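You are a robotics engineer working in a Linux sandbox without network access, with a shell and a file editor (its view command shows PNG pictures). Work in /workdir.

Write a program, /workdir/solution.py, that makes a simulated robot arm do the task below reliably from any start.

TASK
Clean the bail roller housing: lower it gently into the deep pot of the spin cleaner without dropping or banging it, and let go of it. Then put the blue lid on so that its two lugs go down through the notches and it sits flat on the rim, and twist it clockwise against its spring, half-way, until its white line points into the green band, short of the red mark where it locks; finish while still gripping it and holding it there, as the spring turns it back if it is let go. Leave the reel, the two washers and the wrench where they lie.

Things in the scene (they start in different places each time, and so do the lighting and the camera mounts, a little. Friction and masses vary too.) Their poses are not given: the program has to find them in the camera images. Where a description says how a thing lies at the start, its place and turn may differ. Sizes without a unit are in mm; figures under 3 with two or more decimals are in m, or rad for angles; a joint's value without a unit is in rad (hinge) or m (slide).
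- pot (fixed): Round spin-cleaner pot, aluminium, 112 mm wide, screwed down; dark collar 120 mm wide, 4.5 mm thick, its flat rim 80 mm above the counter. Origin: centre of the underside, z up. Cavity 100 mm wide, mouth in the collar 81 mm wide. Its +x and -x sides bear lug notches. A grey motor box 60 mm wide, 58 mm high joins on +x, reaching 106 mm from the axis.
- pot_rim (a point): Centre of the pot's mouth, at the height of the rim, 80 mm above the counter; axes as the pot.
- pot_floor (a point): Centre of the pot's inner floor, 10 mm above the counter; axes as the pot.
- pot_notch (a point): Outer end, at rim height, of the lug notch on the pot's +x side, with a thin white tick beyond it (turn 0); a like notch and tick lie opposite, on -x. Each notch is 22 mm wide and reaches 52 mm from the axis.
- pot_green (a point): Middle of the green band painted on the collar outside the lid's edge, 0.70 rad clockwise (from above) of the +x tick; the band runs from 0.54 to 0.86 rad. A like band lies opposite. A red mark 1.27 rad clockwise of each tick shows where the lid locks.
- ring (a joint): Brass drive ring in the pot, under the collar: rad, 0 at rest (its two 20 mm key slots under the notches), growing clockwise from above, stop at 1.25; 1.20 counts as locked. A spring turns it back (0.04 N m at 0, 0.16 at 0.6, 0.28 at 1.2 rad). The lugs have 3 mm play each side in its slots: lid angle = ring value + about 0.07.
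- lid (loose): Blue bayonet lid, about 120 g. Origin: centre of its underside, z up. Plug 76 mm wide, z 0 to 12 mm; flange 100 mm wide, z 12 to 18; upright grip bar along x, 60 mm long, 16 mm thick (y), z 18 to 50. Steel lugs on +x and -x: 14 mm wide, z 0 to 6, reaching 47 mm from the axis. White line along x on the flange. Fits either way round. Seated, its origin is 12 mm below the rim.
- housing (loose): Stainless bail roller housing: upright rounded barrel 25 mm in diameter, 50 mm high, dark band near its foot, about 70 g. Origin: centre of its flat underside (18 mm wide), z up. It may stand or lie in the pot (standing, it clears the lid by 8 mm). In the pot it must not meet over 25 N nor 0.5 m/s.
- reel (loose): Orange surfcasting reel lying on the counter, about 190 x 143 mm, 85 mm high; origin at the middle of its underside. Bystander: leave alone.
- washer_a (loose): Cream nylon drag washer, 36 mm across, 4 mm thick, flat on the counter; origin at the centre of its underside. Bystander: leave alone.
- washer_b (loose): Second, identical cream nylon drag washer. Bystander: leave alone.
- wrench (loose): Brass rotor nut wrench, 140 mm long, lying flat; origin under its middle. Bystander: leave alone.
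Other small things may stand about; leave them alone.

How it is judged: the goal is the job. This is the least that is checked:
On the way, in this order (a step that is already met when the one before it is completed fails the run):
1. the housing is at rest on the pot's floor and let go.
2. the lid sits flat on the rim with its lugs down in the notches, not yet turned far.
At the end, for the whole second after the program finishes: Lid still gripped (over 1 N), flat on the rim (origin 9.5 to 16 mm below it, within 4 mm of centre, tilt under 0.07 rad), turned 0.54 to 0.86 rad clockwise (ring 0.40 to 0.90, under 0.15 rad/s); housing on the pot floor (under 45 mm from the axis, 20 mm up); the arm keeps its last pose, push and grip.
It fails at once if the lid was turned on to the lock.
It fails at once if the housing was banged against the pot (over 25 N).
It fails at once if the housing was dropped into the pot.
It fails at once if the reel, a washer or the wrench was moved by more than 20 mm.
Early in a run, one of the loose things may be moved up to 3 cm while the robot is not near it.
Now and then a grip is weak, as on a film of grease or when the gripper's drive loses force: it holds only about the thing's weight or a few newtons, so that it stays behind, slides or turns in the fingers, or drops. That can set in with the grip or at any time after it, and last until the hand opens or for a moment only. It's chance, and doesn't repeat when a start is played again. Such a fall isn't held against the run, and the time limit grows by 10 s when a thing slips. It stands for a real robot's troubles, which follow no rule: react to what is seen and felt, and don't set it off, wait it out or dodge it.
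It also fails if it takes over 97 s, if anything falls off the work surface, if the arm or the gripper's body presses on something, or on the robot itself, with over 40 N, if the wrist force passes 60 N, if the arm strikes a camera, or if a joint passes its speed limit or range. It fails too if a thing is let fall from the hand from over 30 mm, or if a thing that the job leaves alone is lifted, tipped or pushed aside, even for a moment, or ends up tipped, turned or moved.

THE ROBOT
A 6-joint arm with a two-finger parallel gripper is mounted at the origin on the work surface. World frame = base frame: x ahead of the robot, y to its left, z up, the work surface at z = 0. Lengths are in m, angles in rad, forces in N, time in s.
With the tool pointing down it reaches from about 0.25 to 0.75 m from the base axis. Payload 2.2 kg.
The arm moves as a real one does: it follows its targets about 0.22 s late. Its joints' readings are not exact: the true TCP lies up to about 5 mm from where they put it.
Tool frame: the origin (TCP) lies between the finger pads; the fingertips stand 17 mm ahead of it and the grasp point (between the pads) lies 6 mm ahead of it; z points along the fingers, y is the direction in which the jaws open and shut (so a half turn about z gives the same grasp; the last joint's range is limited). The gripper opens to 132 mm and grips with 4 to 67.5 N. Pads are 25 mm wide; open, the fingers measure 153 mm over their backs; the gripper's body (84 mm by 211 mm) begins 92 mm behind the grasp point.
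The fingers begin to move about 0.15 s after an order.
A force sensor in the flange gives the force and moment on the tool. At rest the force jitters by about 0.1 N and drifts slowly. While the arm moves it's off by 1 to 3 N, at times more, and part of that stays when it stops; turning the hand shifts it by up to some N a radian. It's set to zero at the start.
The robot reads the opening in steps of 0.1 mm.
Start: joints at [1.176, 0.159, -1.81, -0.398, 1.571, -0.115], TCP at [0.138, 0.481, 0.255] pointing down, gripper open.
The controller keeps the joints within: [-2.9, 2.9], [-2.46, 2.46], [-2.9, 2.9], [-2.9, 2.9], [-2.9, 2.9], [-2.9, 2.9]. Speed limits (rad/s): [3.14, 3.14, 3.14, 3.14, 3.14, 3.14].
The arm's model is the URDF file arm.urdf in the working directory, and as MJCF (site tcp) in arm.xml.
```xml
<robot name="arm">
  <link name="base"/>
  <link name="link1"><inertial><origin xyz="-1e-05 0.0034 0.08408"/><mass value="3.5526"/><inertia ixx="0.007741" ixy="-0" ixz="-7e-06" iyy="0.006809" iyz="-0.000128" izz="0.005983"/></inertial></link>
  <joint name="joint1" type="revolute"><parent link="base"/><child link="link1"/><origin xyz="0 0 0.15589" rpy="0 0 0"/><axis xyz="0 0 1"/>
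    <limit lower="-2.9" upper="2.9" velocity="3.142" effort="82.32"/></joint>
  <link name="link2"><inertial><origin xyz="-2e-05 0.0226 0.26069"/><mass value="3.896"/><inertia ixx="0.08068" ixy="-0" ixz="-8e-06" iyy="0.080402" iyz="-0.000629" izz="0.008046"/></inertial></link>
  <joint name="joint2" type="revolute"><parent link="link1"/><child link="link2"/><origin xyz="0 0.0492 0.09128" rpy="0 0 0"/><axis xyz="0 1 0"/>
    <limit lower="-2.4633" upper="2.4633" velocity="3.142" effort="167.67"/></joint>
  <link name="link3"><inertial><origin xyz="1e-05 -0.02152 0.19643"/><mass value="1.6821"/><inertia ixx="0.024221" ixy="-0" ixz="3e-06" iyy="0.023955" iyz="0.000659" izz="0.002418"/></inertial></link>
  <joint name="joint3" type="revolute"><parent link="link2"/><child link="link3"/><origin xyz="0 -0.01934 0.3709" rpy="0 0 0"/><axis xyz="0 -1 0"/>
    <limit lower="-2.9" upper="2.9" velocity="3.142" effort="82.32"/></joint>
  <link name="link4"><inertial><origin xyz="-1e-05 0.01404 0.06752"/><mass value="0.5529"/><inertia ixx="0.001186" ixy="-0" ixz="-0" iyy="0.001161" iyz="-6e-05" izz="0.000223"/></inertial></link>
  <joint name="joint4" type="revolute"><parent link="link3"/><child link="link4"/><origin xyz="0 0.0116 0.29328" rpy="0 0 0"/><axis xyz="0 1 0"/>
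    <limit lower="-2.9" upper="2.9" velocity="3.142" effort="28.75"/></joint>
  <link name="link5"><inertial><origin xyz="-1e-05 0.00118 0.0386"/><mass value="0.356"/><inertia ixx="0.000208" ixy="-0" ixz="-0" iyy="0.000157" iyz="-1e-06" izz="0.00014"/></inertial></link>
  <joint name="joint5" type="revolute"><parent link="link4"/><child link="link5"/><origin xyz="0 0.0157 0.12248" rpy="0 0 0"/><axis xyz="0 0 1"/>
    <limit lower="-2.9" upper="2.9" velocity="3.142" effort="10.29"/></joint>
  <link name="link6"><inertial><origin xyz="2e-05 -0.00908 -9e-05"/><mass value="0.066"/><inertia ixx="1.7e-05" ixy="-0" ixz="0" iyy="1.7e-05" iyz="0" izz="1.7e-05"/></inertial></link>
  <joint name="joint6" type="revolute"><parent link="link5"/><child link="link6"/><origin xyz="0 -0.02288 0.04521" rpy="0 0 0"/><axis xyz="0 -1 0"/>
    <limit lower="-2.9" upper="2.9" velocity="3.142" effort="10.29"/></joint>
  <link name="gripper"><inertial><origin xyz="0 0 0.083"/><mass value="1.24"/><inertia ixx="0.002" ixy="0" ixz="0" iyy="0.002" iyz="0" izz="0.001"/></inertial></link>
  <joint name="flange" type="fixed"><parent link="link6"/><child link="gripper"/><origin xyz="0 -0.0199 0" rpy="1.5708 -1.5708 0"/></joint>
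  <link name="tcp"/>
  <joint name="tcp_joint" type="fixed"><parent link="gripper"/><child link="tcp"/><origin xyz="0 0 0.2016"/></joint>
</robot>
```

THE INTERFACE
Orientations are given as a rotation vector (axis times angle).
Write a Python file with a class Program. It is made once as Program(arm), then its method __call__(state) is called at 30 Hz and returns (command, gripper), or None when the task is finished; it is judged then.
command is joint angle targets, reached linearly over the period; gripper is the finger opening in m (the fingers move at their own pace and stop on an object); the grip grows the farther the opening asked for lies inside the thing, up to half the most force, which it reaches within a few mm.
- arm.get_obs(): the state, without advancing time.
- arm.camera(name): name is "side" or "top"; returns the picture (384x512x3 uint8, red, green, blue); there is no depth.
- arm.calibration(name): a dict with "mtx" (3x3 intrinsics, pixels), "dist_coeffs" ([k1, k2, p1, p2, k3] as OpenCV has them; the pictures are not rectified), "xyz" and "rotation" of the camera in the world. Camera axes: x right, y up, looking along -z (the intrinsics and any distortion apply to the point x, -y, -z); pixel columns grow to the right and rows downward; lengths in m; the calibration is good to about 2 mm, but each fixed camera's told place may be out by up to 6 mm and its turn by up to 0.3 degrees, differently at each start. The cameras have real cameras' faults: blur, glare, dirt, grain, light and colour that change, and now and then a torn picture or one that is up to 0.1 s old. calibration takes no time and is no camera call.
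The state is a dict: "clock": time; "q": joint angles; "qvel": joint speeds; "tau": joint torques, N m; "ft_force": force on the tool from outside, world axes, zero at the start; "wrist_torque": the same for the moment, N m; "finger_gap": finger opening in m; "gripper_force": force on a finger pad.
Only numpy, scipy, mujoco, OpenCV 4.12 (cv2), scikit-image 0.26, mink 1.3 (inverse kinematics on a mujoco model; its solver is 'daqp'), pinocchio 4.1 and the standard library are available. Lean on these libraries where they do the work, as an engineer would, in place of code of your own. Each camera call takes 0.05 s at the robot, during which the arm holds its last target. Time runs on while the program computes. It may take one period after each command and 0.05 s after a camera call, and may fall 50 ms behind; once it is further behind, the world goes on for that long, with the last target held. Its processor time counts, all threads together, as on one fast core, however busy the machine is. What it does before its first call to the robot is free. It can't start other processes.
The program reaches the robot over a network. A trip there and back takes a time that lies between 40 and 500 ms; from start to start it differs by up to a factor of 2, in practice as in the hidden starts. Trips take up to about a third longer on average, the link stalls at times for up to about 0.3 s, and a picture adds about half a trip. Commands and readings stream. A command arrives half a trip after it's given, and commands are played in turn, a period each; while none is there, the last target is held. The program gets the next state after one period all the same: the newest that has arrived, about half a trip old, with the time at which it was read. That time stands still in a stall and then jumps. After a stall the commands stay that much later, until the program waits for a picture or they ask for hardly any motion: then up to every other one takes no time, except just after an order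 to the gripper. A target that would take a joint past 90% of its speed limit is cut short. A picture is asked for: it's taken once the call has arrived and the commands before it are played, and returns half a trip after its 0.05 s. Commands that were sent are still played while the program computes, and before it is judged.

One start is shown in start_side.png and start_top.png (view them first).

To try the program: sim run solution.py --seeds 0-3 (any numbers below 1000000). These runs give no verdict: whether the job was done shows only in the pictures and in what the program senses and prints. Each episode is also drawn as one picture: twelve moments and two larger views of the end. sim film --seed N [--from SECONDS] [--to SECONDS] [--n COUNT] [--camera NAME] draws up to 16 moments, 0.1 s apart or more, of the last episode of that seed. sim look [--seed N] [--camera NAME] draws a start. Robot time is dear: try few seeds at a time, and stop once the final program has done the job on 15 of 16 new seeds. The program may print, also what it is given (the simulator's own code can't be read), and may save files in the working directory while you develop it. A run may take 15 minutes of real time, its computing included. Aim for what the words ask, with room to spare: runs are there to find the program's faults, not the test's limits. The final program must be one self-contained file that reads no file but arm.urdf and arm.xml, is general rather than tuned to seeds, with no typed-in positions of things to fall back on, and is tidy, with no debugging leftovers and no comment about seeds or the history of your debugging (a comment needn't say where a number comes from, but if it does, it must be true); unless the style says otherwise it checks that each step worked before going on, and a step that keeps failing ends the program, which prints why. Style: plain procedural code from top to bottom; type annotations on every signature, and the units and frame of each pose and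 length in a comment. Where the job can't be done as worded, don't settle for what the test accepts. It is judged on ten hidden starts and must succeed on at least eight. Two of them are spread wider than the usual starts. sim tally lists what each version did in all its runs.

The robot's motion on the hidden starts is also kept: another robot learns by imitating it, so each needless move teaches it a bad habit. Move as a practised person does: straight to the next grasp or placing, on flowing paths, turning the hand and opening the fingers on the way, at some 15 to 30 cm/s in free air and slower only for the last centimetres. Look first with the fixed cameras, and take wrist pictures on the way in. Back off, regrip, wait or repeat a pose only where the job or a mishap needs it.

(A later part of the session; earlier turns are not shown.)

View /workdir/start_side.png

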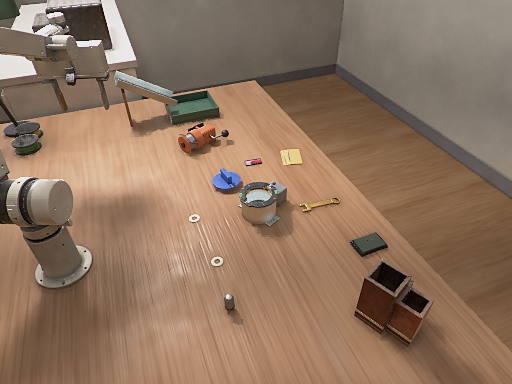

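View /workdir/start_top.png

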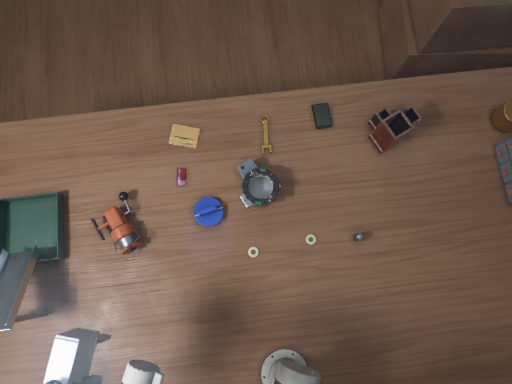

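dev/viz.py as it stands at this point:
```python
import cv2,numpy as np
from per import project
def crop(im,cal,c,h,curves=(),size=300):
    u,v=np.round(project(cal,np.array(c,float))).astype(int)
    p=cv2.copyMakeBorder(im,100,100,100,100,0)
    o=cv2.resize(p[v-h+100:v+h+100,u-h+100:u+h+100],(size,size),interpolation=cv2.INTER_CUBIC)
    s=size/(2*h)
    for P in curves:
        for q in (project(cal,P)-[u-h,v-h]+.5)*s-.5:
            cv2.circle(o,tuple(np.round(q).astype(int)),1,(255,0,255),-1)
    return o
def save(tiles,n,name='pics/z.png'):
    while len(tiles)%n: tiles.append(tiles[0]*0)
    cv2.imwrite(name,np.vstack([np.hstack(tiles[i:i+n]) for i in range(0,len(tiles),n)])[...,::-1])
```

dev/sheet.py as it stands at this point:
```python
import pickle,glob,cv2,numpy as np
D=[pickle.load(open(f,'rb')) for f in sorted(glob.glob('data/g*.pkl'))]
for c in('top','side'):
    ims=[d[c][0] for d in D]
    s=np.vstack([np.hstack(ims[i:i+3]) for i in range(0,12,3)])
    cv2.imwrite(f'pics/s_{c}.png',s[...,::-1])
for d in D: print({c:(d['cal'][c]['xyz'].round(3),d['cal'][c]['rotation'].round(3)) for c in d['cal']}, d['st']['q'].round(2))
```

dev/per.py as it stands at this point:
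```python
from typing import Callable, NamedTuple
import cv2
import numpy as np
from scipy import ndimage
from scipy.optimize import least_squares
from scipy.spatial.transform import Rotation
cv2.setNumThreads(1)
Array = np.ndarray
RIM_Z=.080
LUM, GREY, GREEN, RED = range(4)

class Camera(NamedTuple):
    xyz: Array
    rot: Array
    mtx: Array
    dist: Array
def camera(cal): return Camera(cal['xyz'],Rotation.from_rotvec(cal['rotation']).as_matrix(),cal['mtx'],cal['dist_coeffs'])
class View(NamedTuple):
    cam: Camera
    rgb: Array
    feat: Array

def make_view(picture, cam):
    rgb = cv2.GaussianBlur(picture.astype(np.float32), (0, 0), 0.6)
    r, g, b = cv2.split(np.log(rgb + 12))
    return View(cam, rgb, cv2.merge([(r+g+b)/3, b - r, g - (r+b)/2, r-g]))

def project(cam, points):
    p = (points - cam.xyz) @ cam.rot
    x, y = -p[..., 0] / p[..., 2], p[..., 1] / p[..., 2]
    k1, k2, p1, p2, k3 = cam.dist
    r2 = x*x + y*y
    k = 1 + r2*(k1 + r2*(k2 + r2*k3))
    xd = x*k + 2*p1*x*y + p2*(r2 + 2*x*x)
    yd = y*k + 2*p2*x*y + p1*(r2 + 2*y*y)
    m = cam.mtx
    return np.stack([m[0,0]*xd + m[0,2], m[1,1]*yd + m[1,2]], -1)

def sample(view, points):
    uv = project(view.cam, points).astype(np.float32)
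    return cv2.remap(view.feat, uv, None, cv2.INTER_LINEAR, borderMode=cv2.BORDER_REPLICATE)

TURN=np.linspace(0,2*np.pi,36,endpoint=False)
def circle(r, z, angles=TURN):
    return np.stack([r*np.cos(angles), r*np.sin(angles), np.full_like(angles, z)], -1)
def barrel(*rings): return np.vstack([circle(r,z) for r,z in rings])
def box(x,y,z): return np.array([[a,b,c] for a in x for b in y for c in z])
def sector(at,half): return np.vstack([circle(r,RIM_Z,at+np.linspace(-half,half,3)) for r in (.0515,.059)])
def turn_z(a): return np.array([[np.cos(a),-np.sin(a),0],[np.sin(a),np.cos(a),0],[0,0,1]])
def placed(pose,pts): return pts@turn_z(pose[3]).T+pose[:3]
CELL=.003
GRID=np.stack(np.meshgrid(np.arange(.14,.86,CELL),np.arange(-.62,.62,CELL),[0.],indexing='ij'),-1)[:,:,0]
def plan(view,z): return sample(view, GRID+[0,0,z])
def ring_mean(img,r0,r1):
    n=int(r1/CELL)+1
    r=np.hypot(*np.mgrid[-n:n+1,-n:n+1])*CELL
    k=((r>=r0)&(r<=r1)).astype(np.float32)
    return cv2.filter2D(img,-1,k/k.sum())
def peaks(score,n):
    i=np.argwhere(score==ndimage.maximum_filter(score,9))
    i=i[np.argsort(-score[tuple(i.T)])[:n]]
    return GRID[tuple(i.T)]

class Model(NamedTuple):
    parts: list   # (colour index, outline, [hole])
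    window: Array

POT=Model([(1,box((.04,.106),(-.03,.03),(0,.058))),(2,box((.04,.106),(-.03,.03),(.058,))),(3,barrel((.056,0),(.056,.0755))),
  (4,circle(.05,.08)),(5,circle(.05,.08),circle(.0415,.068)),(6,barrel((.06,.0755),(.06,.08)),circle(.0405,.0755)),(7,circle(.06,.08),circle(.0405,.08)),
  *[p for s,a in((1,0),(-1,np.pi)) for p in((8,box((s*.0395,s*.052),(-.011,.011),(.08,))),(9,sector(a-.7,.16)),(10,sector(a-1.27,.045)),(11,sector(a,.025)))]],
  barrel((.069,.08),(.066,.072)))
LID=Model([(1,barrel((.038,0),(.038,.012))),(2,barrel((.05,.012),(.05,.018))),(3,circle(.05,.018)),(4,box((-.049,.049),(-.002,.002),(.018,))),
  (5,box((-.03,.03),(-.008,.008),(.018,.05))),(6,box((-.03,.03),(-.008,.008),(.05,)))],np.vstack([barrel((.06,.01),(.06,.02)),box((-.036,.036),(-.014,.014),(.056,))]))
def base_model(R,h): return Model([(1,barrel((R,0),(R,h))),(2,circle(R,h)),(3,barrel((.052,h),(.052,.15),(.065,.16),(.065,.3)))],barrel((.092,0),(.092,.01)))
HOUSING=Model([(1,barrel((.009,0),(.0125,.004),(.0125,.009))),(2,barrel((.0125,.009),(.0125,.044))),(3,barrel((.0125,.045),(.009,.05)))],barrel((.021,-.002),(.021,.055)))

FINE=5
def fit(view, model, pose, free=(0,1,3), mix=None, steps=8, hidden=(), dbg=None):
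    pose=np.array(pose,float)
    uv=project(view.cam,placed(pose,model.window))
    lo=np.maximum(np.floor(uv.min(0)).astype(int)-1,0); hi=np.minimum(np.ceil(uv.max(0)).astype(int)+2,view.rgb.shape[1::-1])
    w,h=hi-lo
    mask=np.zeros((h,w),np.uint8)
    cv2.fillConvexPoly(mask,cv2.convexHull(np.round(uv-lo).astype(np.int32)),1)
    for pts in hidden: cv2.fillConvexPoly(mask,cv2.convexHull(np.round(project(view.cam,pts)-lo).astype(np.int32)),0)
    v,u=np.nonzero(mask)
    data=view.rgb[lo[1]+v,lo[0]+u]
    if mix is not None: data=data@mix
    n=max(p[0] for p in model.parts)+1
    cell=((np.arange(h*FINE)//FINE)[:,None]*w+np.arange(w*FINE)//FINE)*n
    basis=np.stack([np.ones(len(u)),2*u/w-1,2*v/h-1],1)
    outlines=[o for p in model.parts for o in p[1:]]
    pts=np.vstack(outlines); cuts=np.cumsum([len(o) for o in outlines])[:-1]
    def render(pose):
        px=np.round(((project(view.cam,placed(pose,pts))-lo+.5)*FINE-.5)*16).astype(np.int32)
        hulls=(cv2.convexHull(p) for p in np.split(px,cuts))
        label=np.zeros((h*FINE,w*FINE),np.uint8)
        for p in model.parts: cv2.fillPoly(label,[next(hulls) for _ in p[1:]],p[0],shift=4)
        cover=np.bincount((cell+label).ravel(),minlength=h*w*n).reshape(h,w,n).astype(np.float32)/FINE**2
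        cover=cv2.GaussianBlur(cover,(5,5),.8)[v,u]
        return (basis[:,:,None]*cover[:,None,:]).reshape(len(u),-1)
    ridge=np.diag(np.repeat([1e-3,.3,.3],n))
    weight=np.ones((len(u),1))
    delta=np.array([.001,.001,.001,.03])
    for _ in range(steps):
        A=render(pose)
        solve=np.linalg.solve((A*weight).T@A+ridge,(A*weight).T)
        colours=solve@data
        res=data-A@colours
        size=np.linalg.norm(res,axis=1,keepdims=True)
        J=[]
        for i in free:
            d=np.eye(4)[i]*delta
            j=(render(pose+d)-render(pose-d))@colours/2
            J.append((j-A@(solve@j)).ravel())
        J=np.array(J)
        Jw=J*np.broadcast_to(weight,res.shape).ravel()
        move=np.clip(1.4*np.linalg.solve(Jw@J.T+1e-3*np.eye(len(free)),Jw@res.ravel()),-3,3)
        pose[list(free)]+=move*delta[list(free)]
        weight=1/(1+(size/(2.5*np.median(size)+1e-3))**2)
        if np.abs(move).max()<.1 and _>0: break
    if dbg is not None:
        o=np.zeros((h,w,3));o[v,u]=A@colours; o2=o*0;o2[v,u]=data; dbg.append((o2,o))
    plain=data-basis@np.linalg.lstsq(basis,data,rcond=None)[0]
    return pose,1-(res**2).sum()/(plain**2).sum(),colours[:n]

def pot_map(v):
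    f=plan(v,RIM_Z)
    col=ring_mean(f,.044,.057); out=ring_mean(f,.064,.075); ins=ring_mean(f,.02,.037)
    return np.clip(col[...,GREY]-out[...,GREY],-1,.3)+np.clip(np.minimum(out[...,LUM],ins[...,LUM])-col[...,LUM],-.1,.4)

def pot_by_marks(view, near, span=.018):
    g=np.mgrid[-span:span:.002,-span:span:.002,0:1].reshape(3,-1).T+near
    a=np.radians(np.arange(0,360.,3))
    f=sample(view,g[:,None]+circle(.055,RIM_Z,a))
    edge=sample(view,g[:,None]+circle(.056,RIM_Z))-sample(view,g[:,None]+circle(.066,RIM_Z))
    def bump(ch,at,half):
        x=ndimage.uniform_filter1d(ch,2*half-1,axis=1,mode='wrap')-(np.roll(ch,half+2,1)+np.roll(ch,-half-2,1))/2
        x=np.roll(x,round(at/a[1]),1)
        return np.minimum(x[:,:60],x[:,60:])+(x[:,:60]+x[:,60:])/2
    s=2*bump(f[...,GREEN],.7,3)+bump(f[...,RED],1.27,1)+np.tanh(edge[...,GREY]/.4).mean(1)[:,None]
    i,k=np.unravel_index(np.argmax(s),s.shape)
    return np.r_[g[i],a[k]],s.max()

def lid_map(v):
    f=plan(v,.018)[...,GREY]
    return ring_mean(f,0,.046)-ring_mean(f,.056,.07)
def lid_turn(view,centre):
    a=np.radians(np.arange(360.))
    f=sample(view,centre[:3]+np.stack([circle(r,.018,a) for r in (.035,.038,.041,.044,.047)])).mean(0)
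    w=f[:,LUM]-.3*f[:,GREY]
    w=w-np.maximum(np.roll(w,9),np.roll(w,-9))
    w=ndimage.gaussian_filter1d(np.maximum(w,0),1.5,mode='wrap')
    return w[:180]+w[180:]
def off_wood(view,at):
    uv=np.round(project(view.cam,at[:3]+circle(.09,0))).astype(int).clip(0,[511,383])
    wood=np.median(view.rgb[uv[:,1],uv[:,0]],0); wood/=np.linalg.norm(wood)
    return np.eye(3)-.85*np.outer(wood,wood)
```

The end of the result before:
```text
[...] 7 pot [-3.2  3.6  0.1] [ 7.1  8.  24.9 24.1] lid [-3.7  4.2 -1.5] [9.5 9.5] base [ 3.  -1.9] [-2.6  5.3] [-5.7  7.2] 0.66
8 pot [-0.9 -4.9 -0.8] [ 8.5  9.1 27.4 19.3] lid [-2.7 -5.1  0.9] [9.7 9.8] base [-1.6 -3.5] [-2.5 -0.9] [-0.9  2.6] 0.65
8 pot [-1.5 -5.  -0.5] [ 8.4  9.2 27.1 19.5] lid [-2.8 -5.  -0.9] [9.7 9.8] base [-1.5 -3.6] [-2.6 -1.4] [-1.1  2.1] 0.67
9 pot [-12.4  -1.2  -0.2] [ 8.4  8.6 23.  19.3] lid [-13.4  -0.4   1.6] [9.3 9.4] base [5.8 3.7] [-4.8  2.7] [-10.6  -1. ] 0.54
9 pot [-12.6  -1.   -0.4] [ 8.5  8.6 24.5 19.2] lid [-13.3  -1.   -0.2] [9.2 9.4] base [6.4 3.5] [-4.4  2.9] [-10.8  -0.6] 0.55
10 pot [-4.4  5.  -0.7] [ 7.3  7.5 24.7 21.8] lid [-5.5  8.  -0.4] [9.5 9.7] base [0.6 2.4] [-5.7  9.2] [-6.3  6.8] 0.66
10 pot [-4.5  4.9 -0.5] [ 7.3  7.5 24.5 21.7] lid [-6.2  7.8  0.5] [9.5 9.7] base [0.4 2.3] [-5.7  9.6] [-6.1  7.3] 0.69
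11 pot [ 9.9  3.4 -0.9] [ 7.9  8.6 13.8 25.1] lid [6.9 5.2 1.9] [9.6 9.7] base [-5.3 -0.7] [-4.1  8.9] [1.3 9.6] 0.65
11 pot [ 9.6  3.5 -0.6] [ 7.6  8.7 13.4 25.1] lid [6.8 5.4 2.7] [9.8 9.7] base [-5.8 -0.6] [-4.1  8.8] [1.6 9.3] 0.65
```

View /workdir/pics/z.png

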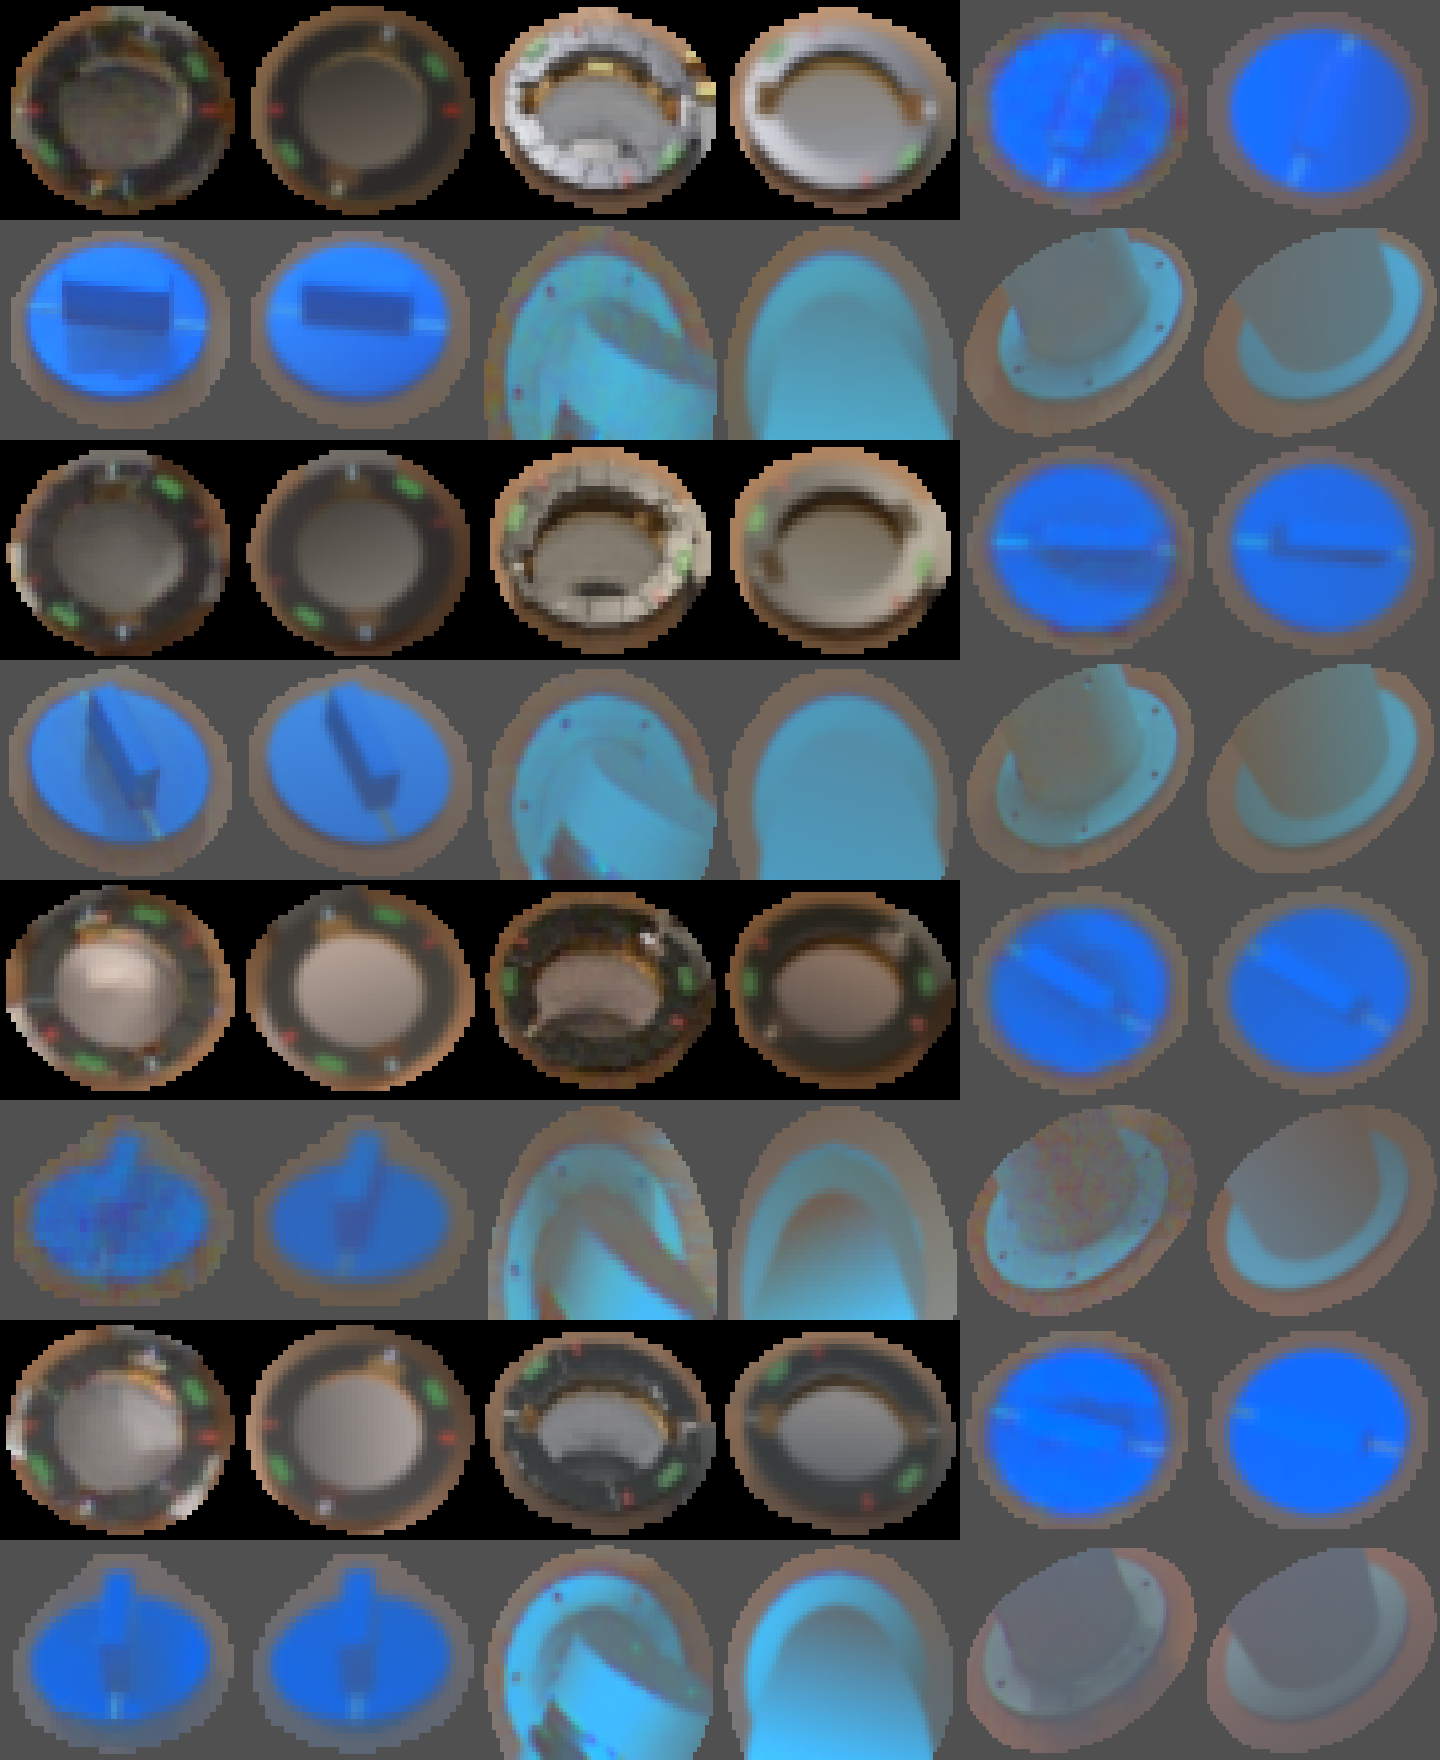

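```bash
cd /workdir; sed -i 's/(4,circle(.05,.08)),(5,/(4,circle(.05,.08)),(12,circle(.05,.08),circle(.05,.01)),(3,barrel((.056,0),(.056,.0755)),circle(.05,.08)),(5,/' dev/per.py
cat >> dev/per.py <<'E'
BASE=base_model(.075,.006)
def align(cams, seen):
    """seen: base, others; each [cam] -> xyz"""
    seen=np.array(seen)
    pix=[project(c,seen[:,i]) for i,c in enumerate(cams)]
    def moved(x): return [c._replace(xyz=c.xyz+x[6*i:6*i+3]*.0035,rot=Rotation.from_rotvec(x[6*i+3:6*i+6]*.003).as_matrix()@c.rot) for i,c in enumerate(cams)]
    def points(x):
        p=seen.mean(1); p[0]=0; p[1:,:2]+=x[12:].reshape(-1,2)*.001; return p
    sig=np.r_[.7,[.25]*(len(seen)-1)][:,None]
    def res(x): return np.r_[x[:12],np.ravel([(project(c,points(x))-u)/sig for c,u in zip(moved(x),pix)])]
    r=least_squares(res,np.zeros(12+2*(len(seen)-1)),loss='soft_l1',f_scale=2)
    return moved(r.x),points(r.x),r.cost
def cap_map(v):
    f=plan(v,.047)[...,GREY]
    return ring_mean(f,0,.009)-ring_mean(f,.016,.026)
def survey(V):
    g=peaks(sum(pot_map(v) for v in V),1)[0]
    p=[fit(v,POT,pot_by_marks(v,g)[0])[0] for v in V]
    g=[peaks(lid_map(v),1)[0] for v in V]; a=np.radians(np.argmax(sum(lid_turn(v,q) for v,q in zip(V,g))))
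    l=[fit(v,LID,np.r_[q,a],mix=off_wood(v,q))[0] for v,q in zip(V,g)]
    b=[fit(v,BASE,np.zeros(4),(0,1),mix=off_wood(v,np.array([.05,0,0])),steps=12)[0] for v in V]
    cams,pts,cost=align([v.cam for v in V],np.array([b,p,l])[...,:3]+np.array([[0,0,0],[0,0,.08],[0,0,.018]])[:,None])
    return cams,np.r_[pts[1,:2],0,p[1][3]],np.r_[pts[2,:2],0,l[0][3]],cost
E
cat > dev/t3.py <<'E'
import sys,time;sys.path.insert(0,'dev')
from per import *
from viz import *
import pickle,glob
np.set_printoptions(precision=2,suppress=True,linewidth=220)
D=[pickle.load(open(f,'rb')) for f in sorted(glob.glob('data/g*.pkl'))]
T=[]
for n,d in enumerate(D):
    V=[make_view(d[c][0],camera(d['cal'][c])) for c in('top','side')]
    cams,pot,lid,cost=survey(V)
    V=[v._replace(cam=c) for v,c in zip(V,cams)]
    m=[cap_map(v) for v in V]
    s=np.sqrt(np.maximum(m[0],0)*np.maximum(m[1],0))
    for o,r in((pot,.075),(lid,.06)): s[np.linalg.norm(GRID[...,:2]-o[:2],axis=-1)<r]=0
    print(n,round(cost,1),pot,lid)
    for g in peaks(s,5):
        f=[fit(v,HOUSING,np.r_[g,0],(0,1)) for v in V]
        i=tuple(np.round((g-GRID[0,0])[:2]/CELL).astype(int))
        print('   ',g[:2],np.array([m[0][i],m[1][i]]),np.array([q[1] for q in f]),(f[0][0][:2]-g[:2])*1e3,(f[1][0][:2]-g[:2])*1e3,np.log(np.maximum(f[1][2].mean(1),1)/f[1][2][0].mean())[1:])
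        for v,q,c in zip(V,f,('top','side')): T.append(crop(d[c][0],v.cam,g+[0,0,.025],16,[q[0][:3]+circle(.0125,z,TURN[::3]) for z in(.004,.045)],150))
save(T,10)
E
OMP_NUM_THREADS=1 OPENBLAS_NUM_THREADS=1 python dev/t3.py
```

View /workdir/pics/z.png

```text
0 1.3 [ 0.55 -0.01  0.    2.7 ] [ 0.54 -0.26  0.    2.73]
    [0.52 0.44] [0.55 0.43] [0.28 0.53] [-4.2  10.31] [  0.66 -13.56] [ 0.93 -0.71  0.22]
    [0.43 0.46] [0.4  0.41] [0.31 0.49] [4.   7.86] [-0.01 14.34] [-1.25 -0.09  0.66]
    [0.55 0.36] [0.32 0.39] [0.3  0.53] [ 3.05 -1.23] [ 3.59 -5.77] [-1.23 -0.45 -0.15]
    [0.58 0.45] [0.39 0.31] [0.57 0.66] [7.03 2.68] [ 3.97 -0.12] [-0.15 -0.73 -0.6 ]
    [ 0.76 -0.41] [0.34 0.34] [0.12 0.19] [0.94 1.34] [-3.81 -0.94] [0.25 0.18 0.62]
1 2.0 [ 0.64 -0.04  0.    2.73] [ 0.52 -0.16  0.    2.66]
    [0.47 0.37] [0.54 0.37] [0.37 0.61] [ 1.9  -0.45] [ 3.16 22.39] [-1.31 -0.17  0.57]
    [ 0.76 -0.41] [0.62 0.31] [0.17 0.2 ] [3.8  3.28] [-1.37  1.06] [0.24 0.17 0.85]
    [0.51 0.27] [0.46 0.31] [0.23 0.63] [-1.38 -5.29] [ 1.63 -1.13] [-2.97 -0.74 -0.05]
    [0.46 0.42] [0.4  0.34] [0.78 0.61] [6.15 1.98] [8.71 7.21] [-0.17  0.13  0.94]
    [0.62 0.38] [0.44 0.26] [0.56 0.68] [1.58 3.64] [-2.94 -8.21] [-0.26 -0.35 -1.75]
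2 2.7 [ 0.56 -0.05  0.    0.43] [ 0.6  -0.26  0.    1.61]
    [0.59 0.13] [0.4  0.38] [0.53 0.76] [ 2.23 -2.07] [2.9  5.53] [-4.16 -0.5   0.09]
    [0.59 0.36] [0.36 0.35] [0.67 0.61] [2.62 2.57] [-0.39 -1.88] [ 0.   -0.44 -0.26]
    [0.49 0.48] [0.3  0.37] [0.59 0.54] [ 1.88 -0.42] [-7.08 -7.85] [ 0.33 -1.03 -0.37]
    [0.56 0.39] [0.23 0.43] [0.24 0.13] [-4.57 -0.61] [ -8.62 -10.8 ] [ 0.23 -0.14 -0.25]
    [0.6  0.51] [0.24 0.32] [0.54 0.73] [-3.91 -3.77] [-5.65 -7.81] [-1.05  0.25 -1.66]
3 0.8 [0.57 0.01 0.   0.07] [ 0.6  -0.34  0.    1.51]
    [0.56 0.43] [0.66 0.27] [0.17 0.28] [-1.49  1.21] [ 5.7  -5.11] [ 0.7  -0.47  0.01]
    [0.47 0.46] [0.47 0.37] [0.57 0.26] [10.65  5.03] [-0.31  9.52] [-1.37 -0.22  0.6 ]
    [0.49 0.19] [0.42 0.32] [0.2  0.75] [-0.39  1.59] [-0.72  0.53] [-4.81 -0.73  0.05]
    [0.67 0.01] [0.23 0.15] [0.43 0.58] [-1.84 -0.72] [-0.09  2.94] [-1.99 -0.95  0.29]
    [0.59 0.54] [0.24 0.13] [0.59 0.38] [-0.53  0.93] [-1.95 -0.58] [-3.22  0.23 -0.57]
4 2.6 [ 0.61 -0.1   0.    0.43] [0.58 0.28 0.   1.09]
    [0.48 0.4 ] [0.49 0.46] [0.6  0.43] [-8.53 -7.36] [ 4.36 -3.87] [-0.83 -0.26 -0.46]
    [0.54 0.43] [0.38 0.46] [0.31 0.27] [-1.33 -2.21] [ 1.43 -1.15] [ 0.07 -0.27  0.14]
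    [ 0.64 -0.3 ] [0.38 0.37] [0.48 0.61] [2.38 0.61] [4.34 0.43] [-3.11 -0.44 -0.05]
    [0.6  0.46] [0.39 0.31] [0.69 0.73] [2.71 2.63] [-0.86  3.12] [-0.14 -0.64 -0.6 ]
    [0.44 0.37] [0.11 0.75] [0.73 0.79] [1.05 7.28] [3.46 1.26] [ 0.13 -0.14 -1.36]
5 2.5 [0.47 0.07 0.   3.01] [0.67 0.15 0.   1.09]
    [0.58 0.41] [0.53 0.47] [0.32 0.31] [1.71 1.28] [-0.62 -8.47] [ 0.06 -0.17  0.32]
    [ 0.5  -0.31] [0.43 0.41] [0.53 0.6 ] [ 5.77 -0.92] [2.27 1.27] [-4.85 -0.33  0.12]
    [0.61 0.37] [0.41 0.37] [0.56 0.54] [6.77 3.77] [ 2.3  -2.31] [ 0.01 -0.43 -0.21]
    [0.53 0.51] [0.4  0.35] [0.62 0.71] [5.66 5.13] [ 5.02 16.25] [-0.88 -0.19  0.85]
    [ 0.76 -0.41] [0.32 0.37] [0.31 0.19] [2.02 2.55] [4.73 5.28] [0.45 0.38 0.94]
6 0.8 [ 0.67 -0.03  0.    2.9 ] [0.37 0.29 0.   2.32]
    [0.61 0.37] [0.49 0.49] [0.31 0.3 ] [-6.16 11.2 ] [ -6.17 -16.41] [ 0.67 -0.25 -0.23]
    [0.53 0.42] [0.38 0.36] [0.41 0.59] [4.3  6.51] [-1.14 12.49] [-0.76 -0.26  0.69]
    [ 0.41 -0.14] [0.41 0.32] [0.53 0.7 ] [ 0.81 -3.95] [0.89 0.11] [-1.32 -0.65 -0.36]
    [ 0.76 -0.41] [0.18 0.35] [0.08 0.13] [-2.23 -0.18] [4.   1.59] [0.24 0.2  0.9 ]
    [0.66 0.36] [0.24 0.23] [0.45 0.66] [5.13 0.94] [-0.54  0.42] [-0.14 -0.8  -0.63]
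7 0.7 [ 0.5  -0.01  0.    2.87] [ 0.55 -0.17  0.    1.46]
    [0.48 0.45] [0.5  0.47] [0.65 0.58] [-1.69  3.8 ] [ 3.72 17.99] [-1.12  0.09  0.78]
    [0.46 0.15] [0.45 0.36] [0.42 0.82] [-2.58  1.3 ] [0.41 2.22] [-4.8  -0.58 -0.02]
    [0.61 0.5 ] [0.38 0.28] [0.66 0.66] [0.45 4.96] [-3.78 -0.73] [-0.04 -0.35 -0.88]
    [0.48 0.54] [0.27 0.35] [0.36 0.38] [ 5.17 -1.42] [ 6.96 14.36] [ 0.28 -0.46 -0.37]
    [ 0.6  -0.01] [0.21 0.22] [0.3  0.52] [-3.83 -5.29] [-3.08  3.65] [-4.91  0.27  0.16]
8 1.4 [0.45 0.16 0.   0.26] [0.68 0.14 0.   1.99]
    [ 0.46 -0.2 ] [0.54 0.42] [0.48 0.56] [2.07 3.1 ] [1.25 2.53] [-2.   -0.31  0.11]
    [0.61 0.38] [0.47 0.3 ] [0.56 0.5 ] [7.46 6.01] [3.01 3.03] [ 0.   -0.27 -0.31]
    [0.48 0.45] [0.46 0.31] [0.57 0.73] [ 9.72 -4.94] [ 7.78 17.09] [-1.   -0.37  0.7 ]
    [0.56 0.52] [0.33 0.41] [0.37 0.61] [ 1.21 -3.35] [ 4.49 -5.51] [-0.08  0.24 -1.65]
    [0.49 0.48] [0.47 0.27] [0.55 0.63] [0.39 1.29] [-1.95  0.95] [-0.49  0.34  0.46]
9 2.3 [0.63 0.04 0.   0.27] [0.46 0.21 0.   2.91]
    [0.61 0.42] [0.63 0.26] [0.6 0.4] [16.82  1.64] [ -6.01 -16.5 ] [ 1.01 -0.26  0.15]
    [ 0.35 -0.34] [0.5 0.3] [0.59 0.29] [-1.19  0.52] [-0.22 -1.33] [-4.6  -0.66 -0.18]
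    [0.66 0.4 ] [0.35 0.29] [0.5 0.7] [1.64 2.39] [-1.09  3.39] [-0.08 -0.49 -0.96]
    [0.52 0.45] [0.4  0.24] [0.46 0.47] [ 2.61 -7.52] [-9.27  1.61] [-0.27 -0.5  -0.39]
    [0.53 0.48] [0.37 0.24] [0.61 0.31] [-0.24 -4.43] [-4.76 -4.24] [-0.7  -0.24  0.47]
10 1.4 [ 0.61 -0.06  0.    2.79] [0.41 0.22 0.   1.37]
    [ 0.64 -0.27] [0.44 0.34] [0.54 0.65] [ 2.88 -2.12] [3.27 1.78] [-2.06 -0.49 -0.04]
    [0.46 0.43] [0.49 0.29] [0.62 0.43] [-0.84 -5.35] [-6.56 -3.6 ] [-0.85 -0.55 -0.34]
    [0.54 0.37] [0.49 0.23] [0.16 0.31] [-6.86 11.8 ] [-8.03  8.38] [ 0.53 -0.37 -0.03]
    [0.47 0.46] [0.39 0.25] [0.51 0.59] [0.67 1.22] [-5.59 -2.15] [-0.4  -0.12  0.7 ]
    [0.58 0.34] [0.36 0.25] [0.62 0.58] [5.62 1.97] [ 3.3  -0.83] [-0.34 -0.44 -0.42]
11 3.2 [ 0.64 -0.07  0.    2.67] [0.4  0.24 0.   2.44]
    [ 0.49 -0.2 ] [0.34 0.44] [0.62 0.62] [3.77 3.23] [4.94 1.82] [-2.15 -0.27  0.13]
    [0.58 0.39] [0.29 0.29] [0.7  0.66] [3.36 5.71] [1.73 1.25] [-0.15 -0.48 -0.53]
    [0.54 0.51] [0.25 0.34] [0.55 0.64] [-4.09 -0.26] [-2.18 -3.78] [-0.41  0.26 -1.19]
    [0.5  0.51] [0.2 0.4] [0.4 0.6] [-1.4  -4.02] [ 2.64 -7.91] [-0.72  0.12 -1.35]
    [0.44 0.43] [0.19 0.3 ] [0.46 0.5 ] [-0.21  1.64] [-2.74 14.66] [-1.04 -0.14  0.44]
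```

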